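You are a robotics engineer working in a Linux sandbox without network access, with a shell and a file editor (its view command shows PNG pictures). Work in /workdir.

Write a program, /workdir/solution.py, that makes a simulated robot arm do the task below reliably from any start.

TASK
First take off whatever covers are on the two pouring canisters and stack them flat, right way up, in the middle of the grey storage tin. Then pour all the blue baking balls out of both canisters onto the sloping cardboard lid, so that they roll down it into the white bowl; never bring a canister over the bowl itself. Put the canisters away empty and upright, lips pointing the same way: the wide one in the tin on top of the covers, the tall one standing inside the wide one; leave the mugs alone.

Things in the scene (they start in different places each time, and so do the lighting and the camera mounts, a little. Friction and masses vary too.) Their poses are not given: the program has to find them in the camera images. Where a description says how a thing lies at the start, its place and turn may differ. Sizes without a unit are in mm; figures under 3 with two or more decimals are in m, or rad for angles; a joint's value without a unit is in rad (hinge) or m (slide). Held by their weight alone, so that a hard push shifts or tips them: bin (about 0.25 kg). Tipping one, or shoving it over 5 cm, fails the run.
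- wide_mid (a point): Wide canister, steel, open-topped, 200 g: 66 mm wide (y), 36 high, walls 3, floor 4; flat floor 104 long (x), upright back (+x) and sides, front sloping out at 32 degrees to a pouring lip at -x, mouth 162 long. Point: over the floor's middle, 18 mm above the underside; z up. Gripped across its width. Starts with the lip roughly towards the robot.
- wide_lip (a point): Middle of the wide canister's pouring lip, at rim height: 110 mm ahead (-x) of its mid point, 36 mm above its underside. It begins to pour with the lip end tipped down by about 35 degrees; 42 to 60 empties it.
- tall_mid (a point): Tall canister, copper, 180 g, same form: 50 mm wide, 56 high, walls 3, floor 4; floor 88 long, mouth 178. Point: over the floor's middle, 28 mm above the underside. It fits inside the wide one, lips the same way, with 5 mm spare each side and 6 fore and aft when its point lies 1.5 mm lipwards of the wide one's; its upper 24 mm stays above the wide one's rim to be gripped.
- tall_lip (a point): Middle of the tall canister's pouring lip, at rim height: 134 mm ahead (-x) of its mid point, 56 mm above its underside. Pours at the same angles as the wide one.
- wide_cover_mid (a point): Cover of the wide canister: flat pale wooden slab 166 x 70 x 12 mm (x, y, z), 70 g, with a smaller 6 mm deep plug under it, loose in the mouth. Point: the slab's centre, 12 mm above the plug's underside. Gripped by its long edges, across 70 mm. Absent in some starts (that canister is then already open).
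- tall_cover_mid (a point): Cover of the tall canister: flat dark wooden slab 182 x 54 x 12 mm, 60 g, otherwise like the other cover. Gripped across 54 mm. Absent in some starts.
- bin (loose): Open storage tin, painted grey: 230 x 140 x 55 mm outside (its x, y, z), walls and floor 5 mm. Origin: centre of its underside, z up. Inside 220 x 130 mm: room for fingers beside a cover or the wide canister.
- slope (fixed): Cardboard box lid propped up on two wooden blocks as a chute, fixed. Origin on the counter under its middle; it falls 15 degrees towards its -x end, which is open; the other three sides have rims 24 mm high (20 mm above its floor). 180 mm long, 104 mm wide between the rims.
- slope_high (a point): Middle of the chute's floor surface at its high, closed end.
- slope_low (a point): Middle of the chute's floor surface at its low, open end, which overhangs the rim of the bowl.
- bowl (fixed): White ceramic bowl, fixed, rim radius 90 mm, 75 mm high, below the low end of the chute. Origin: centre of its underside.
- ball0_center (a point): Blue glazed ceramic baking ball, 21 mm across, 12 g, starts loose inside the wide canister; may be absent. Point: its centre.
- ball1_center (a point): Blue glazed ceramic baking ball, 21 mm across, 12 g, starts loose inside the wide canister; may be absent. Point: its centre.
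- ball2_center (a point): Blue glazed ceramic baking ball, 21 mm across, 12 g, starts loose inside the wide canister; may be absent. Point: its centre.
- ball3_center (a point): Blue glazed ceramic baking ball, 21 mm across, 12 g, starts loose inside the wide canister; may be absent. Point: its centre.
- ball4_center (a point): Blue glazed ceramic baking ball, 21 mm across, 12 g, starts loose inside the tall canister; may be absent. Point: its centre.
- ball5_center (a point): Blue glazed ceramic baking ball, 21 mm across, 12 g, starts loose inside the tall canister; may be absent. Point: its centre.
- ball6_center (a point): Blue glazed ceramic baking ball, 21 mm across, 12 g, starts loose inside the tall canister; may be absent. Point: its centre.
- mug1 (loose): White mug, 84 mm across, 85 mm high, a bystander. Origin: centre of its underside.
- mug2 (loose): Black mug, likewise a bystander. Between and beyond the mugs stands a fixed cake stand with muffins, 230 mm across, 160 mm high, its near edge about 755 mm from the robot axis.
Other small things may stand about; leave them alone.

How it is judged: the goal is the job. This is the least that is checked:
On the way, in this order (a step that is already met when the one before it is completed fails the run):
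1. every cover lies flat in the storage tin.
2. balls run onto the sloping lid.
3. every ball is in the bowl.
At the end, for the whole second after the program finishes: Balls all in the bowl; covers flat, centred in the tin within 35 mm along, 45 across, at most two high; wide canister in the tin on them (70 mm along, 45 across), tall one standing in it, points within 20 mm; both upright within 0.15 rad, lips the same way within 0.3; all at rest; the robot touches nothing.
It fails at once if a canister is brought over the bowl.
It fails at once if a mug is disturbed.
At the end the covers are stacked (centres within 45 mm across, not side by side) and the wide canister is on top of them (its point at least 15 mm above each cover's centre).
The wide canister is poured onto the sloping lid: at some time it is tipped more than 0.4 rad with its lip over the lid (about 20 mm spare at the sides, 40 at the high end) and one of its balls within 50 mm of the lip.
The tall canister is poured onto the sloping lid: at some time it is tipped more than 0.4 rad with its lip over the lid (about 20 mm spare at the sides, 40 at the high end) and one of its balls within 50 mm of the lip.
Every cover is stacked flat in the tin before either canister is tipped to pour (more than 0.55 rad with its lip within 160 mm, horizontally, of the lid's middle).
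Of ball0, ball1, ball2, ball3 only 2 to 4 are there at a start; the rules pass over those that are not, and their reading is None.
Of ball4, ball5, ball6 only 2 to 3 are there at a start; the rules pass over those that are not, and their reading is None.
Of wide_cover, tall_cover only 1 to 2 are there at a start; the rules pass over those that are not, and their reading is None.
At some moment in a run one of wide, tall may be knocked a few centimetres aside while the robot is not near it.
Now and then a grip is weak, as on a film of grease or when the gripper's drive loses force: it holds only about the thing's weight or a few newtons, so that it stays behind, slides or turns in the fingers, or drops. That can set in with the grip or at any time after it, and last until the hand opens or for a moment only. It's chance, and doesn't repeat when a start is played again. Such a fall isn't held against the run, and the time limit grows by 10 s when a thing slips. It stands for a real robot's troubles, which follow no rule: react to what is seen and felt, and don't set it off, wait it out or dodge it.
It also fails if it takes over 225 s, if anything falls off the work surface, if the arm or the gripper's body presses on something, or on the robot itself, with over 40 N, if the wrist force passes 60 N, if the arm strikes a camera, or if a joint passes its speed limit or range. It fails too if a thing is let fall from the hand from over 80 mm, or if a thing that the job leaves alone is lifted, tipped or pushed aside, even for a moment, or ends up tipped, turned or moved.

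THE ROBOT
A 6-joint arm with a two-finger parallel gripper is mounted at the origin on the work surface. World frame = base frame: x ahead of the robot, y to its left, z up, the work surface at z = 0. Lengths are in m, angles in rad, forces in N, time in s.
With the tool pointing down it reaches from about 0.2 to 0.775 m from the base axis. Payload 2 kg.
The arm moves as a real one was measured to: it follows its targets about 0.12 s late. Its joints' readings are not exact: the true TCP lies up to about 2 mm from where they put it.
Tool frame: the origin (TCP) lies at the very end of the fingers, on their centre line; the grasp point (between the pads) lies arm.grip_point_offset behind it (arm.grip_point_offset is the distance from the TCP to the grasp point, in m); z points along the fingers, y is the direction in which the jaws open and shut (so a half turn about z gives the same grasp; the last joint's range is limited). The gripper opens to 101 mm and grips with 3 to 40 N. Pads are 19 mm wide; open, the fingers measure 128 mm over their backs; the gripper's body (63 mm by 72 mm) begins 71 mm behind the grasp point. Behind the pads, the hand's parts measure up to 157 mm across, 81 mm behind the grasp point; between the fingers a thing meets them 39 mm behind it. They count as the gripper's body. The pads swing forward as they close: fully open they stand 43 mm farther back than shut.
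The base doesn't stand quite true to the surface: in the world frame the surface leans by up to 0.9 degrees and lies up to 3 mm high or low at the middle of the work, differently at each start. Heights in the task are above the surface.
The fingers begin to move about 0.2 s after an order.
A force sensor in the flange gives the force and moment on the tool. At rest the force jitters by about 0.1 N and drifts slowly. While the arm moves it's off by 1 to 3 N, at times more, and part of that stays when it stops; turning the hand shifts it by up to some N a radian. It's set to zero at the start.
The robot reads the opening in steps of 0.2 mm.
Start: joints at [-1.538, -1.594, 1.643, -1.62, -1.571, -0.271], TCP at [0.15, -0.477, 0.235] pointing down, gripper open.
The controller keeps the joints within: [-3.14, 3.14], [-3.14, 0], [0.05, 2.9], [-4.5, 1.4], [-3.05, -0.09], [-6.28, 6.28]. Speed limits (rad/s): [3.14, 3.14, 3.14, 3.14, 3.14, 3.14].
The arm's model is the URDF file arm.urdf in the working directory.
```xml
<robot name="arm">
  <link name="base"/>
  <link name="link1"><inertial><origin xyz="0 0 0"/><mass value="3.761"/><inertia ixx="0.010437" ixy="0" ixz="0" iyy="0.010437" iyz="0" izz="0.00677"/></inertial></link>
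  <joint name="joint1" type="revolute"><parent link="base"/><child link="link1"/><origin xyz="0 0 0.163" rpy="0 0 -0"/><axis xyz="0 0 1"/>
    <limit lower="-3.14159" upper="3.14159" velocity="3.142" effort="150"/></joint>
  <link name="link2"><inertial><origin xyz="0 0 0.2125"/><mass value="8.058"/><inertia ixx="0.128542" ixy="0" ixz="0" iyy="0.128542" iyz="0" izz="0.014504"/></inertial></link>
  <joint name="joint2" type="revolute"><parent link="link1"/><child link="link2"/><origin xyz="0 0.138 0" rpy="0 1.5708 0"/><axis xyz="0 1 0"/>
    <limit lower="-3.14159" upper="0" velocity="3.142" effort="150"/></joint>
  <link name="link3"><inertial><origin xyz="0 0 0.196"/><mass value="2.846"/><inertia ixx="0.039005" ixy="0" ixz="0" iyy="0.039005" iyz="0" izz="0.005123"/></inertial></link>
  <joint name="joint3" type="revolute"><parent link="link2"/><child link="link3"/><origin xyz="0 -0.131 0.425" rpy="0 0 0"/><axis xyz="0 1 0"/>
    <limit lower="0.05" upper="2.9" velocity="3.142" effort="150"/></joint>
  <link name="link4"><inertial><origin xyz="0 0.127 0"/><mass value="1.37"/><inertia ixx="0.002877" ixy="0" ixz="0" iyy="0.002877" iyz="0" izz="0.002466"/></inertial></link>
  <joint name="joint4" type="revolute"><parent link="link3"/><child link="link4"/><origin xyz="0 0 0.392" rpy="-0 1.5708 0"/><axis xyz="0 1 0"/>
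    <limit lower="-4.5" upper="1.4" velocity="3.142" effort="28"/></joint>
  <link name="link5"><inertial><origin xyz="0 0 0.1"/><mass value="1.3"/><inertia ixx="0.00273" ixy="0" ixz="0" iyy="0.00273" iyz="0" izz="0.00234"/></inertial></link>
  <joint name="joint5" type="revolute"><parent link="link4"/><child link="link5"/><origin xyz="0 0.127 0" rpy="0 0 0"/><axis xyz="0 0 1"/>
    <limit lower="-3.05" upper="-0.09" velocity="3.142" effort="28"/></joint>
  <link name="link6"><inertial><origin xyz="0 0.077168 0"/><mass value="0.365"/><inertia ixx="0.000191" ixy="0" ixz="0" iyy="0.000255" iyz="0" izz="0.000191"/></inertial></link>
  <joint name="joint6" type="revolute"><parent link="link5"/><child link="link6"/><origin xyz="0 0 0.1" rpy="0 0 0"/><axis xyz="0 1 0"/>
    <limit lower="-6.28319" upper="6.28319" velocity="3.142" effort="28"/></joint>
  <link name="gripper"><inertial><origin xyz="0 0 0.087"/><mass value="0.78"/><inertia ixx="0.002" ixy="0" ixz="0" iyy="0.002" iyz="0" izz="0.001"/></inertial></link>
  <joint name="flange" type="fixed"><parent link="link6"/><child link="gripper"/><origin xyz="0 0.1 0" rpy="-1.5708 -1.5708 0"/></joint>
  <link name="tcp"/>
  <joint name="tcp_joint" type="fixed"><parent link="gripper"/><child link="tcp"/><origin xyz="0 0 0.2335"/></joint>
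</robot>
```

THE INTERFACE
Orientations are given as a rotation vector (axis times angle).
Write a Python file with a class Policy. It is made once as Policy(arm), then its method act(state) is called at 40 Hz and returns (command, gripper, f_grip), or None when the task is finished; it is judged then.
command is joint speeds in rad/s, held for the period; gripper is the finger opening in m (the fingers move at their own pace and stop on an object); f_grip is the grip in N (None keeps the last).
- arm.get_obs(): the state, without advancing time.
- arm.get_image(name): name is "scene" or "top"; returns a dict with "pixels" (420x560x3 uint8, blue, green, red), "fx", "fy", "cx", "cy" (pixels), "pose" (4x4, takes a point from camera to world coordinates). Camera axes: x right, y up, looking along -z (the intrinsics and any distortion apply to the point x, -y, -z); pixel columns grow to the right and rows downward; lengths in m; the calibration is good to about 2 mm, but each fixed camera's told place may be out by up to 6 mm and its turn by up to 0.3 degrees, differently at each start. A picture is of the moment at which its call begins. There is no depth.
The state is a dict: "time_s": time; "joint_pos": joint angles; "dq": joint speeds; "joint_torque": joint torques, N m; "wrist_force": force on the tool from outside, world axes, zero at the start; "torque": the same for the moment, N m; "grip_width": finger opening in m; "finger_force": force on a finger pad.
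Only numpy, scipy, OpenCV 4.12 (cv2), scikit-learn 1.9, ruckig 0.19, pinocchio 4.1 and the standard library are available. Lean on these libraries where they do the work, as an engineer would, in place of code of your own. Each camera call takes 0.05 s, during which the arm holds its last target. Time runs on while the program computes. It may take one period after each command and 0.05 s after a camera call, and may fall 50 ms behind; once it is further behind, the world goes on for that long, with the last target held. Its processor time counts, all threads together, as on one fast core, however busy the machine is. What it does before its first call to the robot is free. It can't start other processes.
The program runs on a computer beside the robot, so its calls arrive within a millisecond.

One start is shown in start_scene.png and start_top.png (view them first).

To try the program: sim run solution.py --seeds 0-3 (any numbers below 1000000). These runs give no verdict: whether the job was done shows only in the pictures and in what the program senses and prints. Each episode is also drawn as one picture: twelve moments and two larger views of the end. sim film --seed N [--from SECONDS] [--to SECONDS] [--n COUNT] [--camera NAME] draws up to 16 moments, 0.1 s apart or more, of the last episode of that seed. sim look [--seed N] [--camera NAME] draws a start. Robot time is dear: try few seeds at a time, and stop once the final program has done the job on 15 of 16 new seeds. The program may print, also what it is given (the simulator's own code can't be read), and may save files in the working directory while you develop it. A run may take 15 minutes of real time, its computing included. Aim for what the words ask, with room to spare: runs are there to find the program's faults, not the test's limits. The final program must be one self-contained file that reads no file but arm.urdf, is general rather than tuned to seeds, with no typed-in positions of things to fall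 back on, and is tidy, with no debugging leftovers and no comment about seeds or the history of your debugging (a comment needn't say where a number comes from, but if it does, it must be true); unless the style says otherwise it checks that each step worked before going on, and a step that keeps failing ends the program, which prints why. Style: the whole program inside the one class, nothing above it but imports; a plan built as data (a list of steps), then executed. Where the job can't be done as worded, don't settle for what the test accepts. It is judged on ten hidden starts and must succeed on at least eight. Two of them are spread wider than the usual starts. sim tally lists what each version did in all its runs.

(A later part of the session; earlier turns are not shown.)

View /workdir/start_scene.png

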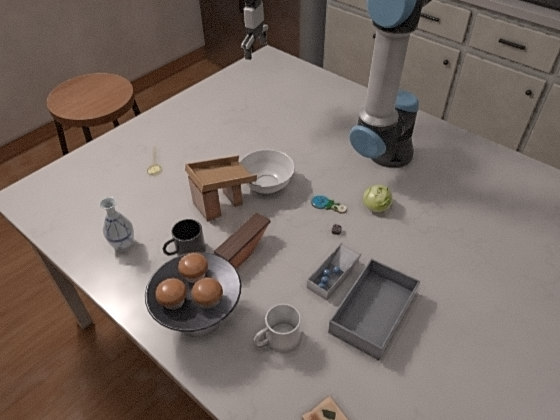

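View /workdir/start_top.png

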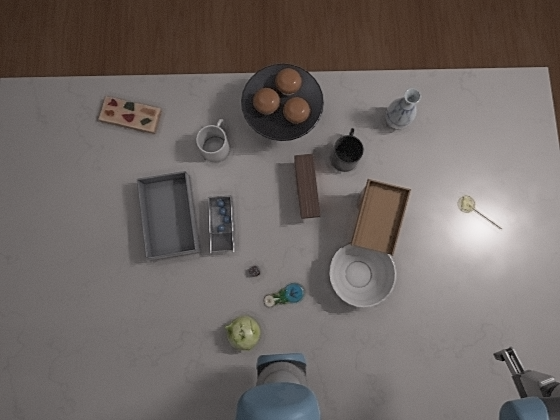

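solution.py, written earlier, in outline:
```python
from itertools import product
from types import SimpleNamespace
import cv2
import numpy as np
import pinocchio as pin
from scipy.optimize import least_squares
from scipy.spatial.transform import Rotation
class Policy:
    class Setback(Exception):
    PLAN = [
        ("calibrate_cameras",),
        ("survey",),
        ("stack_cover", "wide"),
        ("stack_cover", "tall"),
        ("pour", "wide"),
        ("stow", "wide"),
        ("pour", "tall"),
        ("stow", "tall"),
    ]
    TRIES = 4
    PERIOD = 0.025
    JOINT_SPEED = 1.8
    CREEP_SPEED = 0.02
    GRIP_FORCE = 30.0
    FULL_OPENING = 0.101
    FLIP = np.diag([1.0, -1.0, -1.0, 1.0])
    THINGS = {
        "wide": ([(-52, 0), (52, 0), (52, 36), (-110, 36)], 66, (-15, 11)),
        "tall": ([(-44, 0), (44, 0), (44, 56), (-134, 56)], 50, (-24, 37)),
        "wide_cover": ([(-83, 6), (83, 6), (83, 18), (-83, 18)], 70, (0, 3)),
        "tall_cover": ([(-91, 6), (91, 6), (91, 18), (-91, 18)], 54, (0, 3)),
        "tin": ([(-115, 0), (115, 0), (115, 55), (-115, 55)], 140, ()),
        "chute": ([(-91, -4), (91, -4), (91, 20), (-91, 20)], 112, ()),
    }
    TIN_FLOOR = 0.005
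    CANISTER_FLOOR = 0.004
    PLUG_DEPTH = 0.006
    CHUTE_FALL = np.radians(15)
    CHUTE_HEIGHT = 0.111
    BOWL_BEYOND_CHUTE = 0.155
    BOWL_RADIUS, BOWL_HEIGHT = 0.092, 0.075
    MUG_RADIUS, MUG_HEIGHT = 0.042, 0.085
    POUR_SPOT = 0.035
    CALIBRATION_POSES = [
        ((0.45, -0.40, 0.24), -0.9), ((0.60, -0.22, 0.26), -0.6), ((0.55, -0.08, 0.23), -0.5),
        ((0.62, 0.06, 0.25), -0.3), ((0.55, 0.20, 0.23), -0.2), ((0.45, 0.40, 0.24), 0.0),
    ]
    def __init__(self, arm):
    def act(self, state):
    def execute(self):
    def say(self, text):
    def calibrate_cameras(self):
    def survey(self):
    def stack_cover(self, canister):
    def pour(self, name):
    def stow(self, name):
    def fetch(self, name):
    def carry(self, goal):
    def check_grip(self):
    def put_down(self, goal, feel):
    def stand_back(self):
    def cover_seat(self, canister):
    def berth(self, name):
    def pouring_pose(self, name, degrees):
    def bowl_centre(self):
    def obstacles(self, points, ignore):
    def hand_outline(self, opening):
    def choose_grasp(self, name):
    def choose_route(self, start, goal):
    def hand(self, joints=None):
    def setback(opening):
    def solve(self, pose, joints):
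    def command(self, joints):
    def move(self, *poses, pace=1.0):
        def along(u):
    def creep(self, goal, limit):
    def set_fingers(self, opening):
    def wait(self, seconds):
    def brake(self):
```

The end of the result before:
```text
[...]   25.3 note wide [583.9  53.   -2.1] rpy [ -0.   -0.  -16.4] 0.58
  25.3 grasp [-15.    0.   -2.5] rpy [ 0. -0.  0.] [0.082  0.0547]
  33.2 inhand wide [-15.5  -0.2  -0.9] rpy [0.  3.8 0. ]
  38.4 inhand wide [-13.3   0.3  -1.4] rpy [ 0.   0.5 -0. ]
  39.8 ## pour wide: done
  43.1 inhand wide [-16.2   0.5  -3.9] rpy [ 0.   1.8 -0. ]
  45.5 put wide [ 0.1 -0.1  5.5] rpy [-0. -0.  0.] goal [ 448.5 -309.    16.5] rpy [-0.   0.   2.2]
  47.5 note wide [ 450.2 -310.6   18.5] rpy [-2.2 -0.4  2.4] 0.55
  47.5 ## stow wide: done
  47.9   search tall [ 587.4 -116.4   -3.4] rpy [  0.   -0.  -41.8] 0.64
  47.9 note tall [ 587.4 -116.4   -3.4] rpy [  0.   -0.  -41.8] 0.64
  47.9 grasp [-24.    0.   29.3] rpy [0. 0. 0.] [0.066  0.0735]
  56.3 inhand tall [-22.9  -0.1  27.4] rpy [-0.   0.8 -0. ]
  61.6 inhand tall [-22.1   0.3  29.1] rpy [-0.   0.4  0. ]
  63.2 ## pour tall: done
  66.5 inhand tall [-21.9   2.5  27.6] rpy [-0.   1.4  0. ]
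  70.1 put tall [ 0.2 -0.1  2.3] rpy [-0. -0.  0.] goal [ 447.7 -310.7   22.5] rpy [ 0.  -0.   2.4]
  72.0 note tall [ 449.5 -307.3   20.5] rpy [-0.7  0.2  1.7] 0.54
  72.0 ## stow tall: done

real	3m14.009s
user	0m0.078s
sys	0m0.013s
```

View /workdir/pics/film_34_0.png

```bash
cd /workdir; tail -n 22 runs/2.txt; grep -E "inhand|put" runs/1.txt; cat > ld.py <<'E'
import pickle,cv2,numpy as np,pinocchio as pin
from solution import Policy
np.set_printoptions(suppress=True,linewidth=200)
def f(T): return f"{(T[:3,3]*1000).round(1)} rpy {np.degrees(pin.rpy.matrixToRpy(T[:3,:3].copy())).round(1)}"
def load(s):
    log=[];vs=[];fh=open(f'runs/{s}.pkl','rb')
    while 1:
        try: r=pickle.load(fh)
        except Exception: break
        if r[0]=='log': log+=r[1]
        else: vs.append(r[1:])
    return log,list(zip(vs[::2],vs[1::2]))
P=Policy(None)
def views(pair):
    P.state=pair[0][2]; P.target=P.state['joint_pos']; P.__dict__.update(pair[0][3])
    return [P.make_view(c,[sh]) for c,sh,_,_ in pair]
def crop(v,p,r=50,k=3,draw=()):
    u=P.project(v,np.array(p)); im=cv2.warpAffine(np.uint8(v.pixels),np.array([[k,0,k*(r-u[0])],[0,k,k*(r-u[1])]]),(2*r*k,2*r*k),flags=cv2.INTER_CUBIC)
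    for n,T in draw:
        for q in P.project(v,P.apply(T,P.shapes[n].top)): cv2.circle(im,np.int32(((q-u+r)*k).round()),2,(0,255,0),-1)
    return im
def sheet(out,n):
    out=out+[out[0]*0]*(-len(out)%n); cv2.imwrite('v.png',np.vstack([np.hstack(out[i:i+n]) for i in range(0,len(out),n)]))
def trace(log,a,b,k=1):
    for st,h,o in [l for l in log if a<=l[0]['time_s']<=b][::k]: print(round(st['time_s'],2),h,(P.hand(st['joint_pos'])[:3,3]*1000).round(1),st['wrist_force'].round(1),st['torque'].round(2),round(st['grip_width']*1000,1),round(st['finger_force'],1))
E
python3 - <<'E'
from ld import *
log,vs=load(2); trace(log,68.9,69.5,2)
out=[]
V=views(vs[-2]); out+=[crop(v,P.where['tall'][:3,3]) for v in V]
V=views(vs[-1]); out+=[crop(v,P.where['tall'][:3,3]) for v in V]; out+=[out[0]*0]*2
for s in (0,1,3):
    log,vs=load(s)
    for p in vs:
        if p[0][3]['held'] and abs(P.hand(p[0][2]['joint_pos'])[2,0])>.5: V=views(p); out+=[crop(v,P.where['chute'][:3,3]+[.06,0,.08]) for v in V]
    V=views(vs[-1]); out+=[crop(V[0],P.where['tin'][:3,3]),crop(V[0],[*P.bowl_centre(),.075])]
    ff=np.array([l[0]['finger_force'] for l in log if l[1]]); print(s,ff.min(),ff.max())
sheet(out,6)
E
```

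View /workdir/v.png

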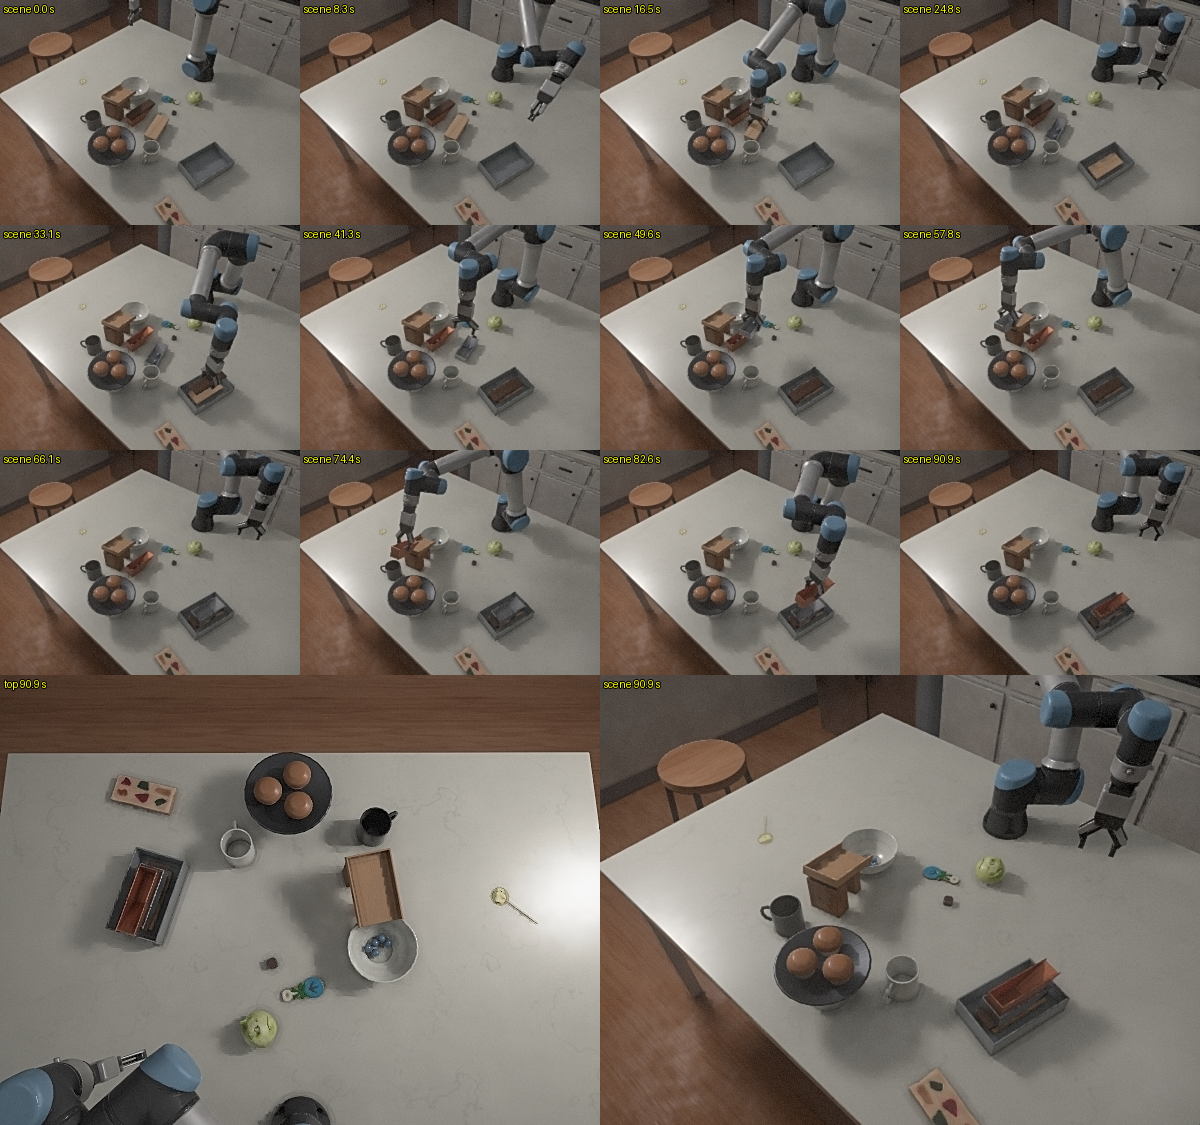

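```text
  37.9 grasp [-15.    0.   -2.5] rpy [-0. -0.  0.] [0.082 0.124]
  46.5 inhand wide [-13.5   1.8  -2.7] rpy [ 0.   1.2 -0. ]
  51.8 inhand wide [-11.9   1.3  -2.7] rpy [ 0.   0.9 -0. ]
  53.5 ## pour wide: done
  57.9 inhand wide [-14.6   1.3  -2.4] rpy [ 0.  -0.4 -0. ]
  60.4 put wide [ 0.2  0.1 -0.7] rpy [ 0. -0. -0.] goal [442.2 189.6  40.6] rpy [  0.  -0. -14.]
  62.5 note wide [443.  190.6  44.3] rpy [  0.4   1.2 -13.6] 0.64
  62.5 ## stow wide: done
  62.9   search tall [553.4  71.6   1.2] rpy [ -0.    0.  -12.2] 0.6
  62.9 note tall [553.4  71.6   1.2] rpy [ -0.    0.  -12.2] 0.6
  62.9 grasp [-39.   -0.   29.3] rpy [-0.  0.  0.] [ 0.066 -0.   ]
  70.3 ## pour tall: the hand met something on its way to tall
  72.0 note tall [553.5  71.5   1.4] rpy [  0.    0.  -12.4] 0.61
  72.0 grasp [-39.    0.   29.3] rpy [-0. -0.  0.] [ 0.066 -0.   ]
  79.2 ## pour tall: the hand met something on its way to tall
  80.9 note tall [553.2  71.3   1.2] rpy [ -0.    0.  -12.6] 0.61
  80.9 grasp [-39.    0.   29.3] rpy [0. 0. 0.] [ 0.066 -0.   ]
  88.0 ## pour tall: the hand met something on its way to tall
  89.8 note tall [552.9  71.5   1.3] rpy [  0.    0.  -12.4] 0.61
  89.8 grasp [-39.    0.   29.3] rpy [0. 0. 0.] [ 0.066 -0.   ]
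  96.9 ## pour tall: the hand met something on its way to tall
  97.1 ## giving up: pour tall failed 4 times
  19.9 inhand wide_cover [ -0.2   0.2 -12.5] rpy [-0.   0.1 -0. ]
  22.5 put wide_cover [ 0.1 -0.2  2.7] rpy [-0. -0.  0.] goal [ 438.7 -339.7    2.8] rpy [ 0.  -0.  15.7]
  32.9 inhand tall_cover [-0.2  0.1 -7.9] rpy [-0.   0.9 -0. ]
  35.3 put tall_cover [ 0.1 -0.2  3.7] rpy [-0. -0.  0.] goal [ 438.7 -339.7   20.8] rpy [ 0.  -0.  15.7]
  49.1 inhand wide [-9.5  0.2 -1.7] rpy [-0.  -2.2  0. ]
  54.6 inhand wide [-10.9   0.5  -0.3] rpy [-0.  -0.4  0. ]
  59.8 inhand wide [-9.7  0.7  1.9] rpy [-0.  -0.5 -0. ]
  62.2 put wide [ 0.  -0.1  0.6] rpy [-0. -0.  0.] goal [ 459.9 -333.7   38.8] rpy [ 0.  -0.  15.7]
  72.6 inhand tall [-20.1  -0.1  30.6] rpy [ 0.   0.9 -0. ]
  78.0 inhand tall [-19.    0.1  28.2] rpy [ 0.  -1.4 -0. ]
  82.8 inhand tall [-19.9   0.6  28.2] rpy [ 0.  -0.4 -0. ]
  86.4 put tall [ 0.1 -0.  -0.3] rpy [-0. -0. -0.] goal [ 458.7 -335.4   45.3] rpy [ 0.  -0.  15.8]
68.92 None [515.3  79.9  50.6] [-0.2  2.4  0.2] [-0.02 -0.01 -0.01] 66.0 0.0
68.97 None [515.3  79.9  49.6] [0.5 1.9 0.3] [-0.   -0.01 -0.01] 66.0 0.0
69.02 None [515.3  79.9  48.6] [0.2 2.1 0.4] [-0.01 -0.01 -0.01] 66.0 0.0
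69.07 None [515.3  79.9  47.6] [0.2 2.2 0.1] [-0.01 -0.   -0.01] 66.0 0.0
69.12 None [515.3  79.9  46.6] [-0.1  2.2  0.1] [-0.01 -0.01 -0.01] 66.0 0.0
69.17 None [515.3  79.9  45.6] [-0.3  2.2 -0.4] [-0.01 -0.01 -0.01] 66.0 0.0
69.22 None [515.3  79.9  44.6] [-0.2  2.4  0. ] [-0.01 -0.   -0.  ] 66.0 0.0
69.27 None [515.3  79.9  43.6] [-0.1  1.7  0.3] [-0.02  0.   -0.01] 66.0 0.0
69.32 None [515.3  79.9  42.6] [-0.5  1.9  0.4] [-0.01  0.   -0.02] 66.0 0.1
69.37 None [515.6  79.9  42.1] [-3.9  2.2 18.2] [0.74 1.   0.12] 66.2 8.7
69.42 None [515.9  80.   42.2] [-2.   2.4 10.3] [0.52 0.42 0.05] 66.2 5.1
69.47 None [515.8  80.   42.5] [0.5 2.3 2.8] [ 0.18 -0.28 -0.04] 66.0 1.3
0 31.18302047252655 37.003995180130005
1 8.774890465429053 38.4755676984787
3 31.260586380958557 37.17267572879791
```

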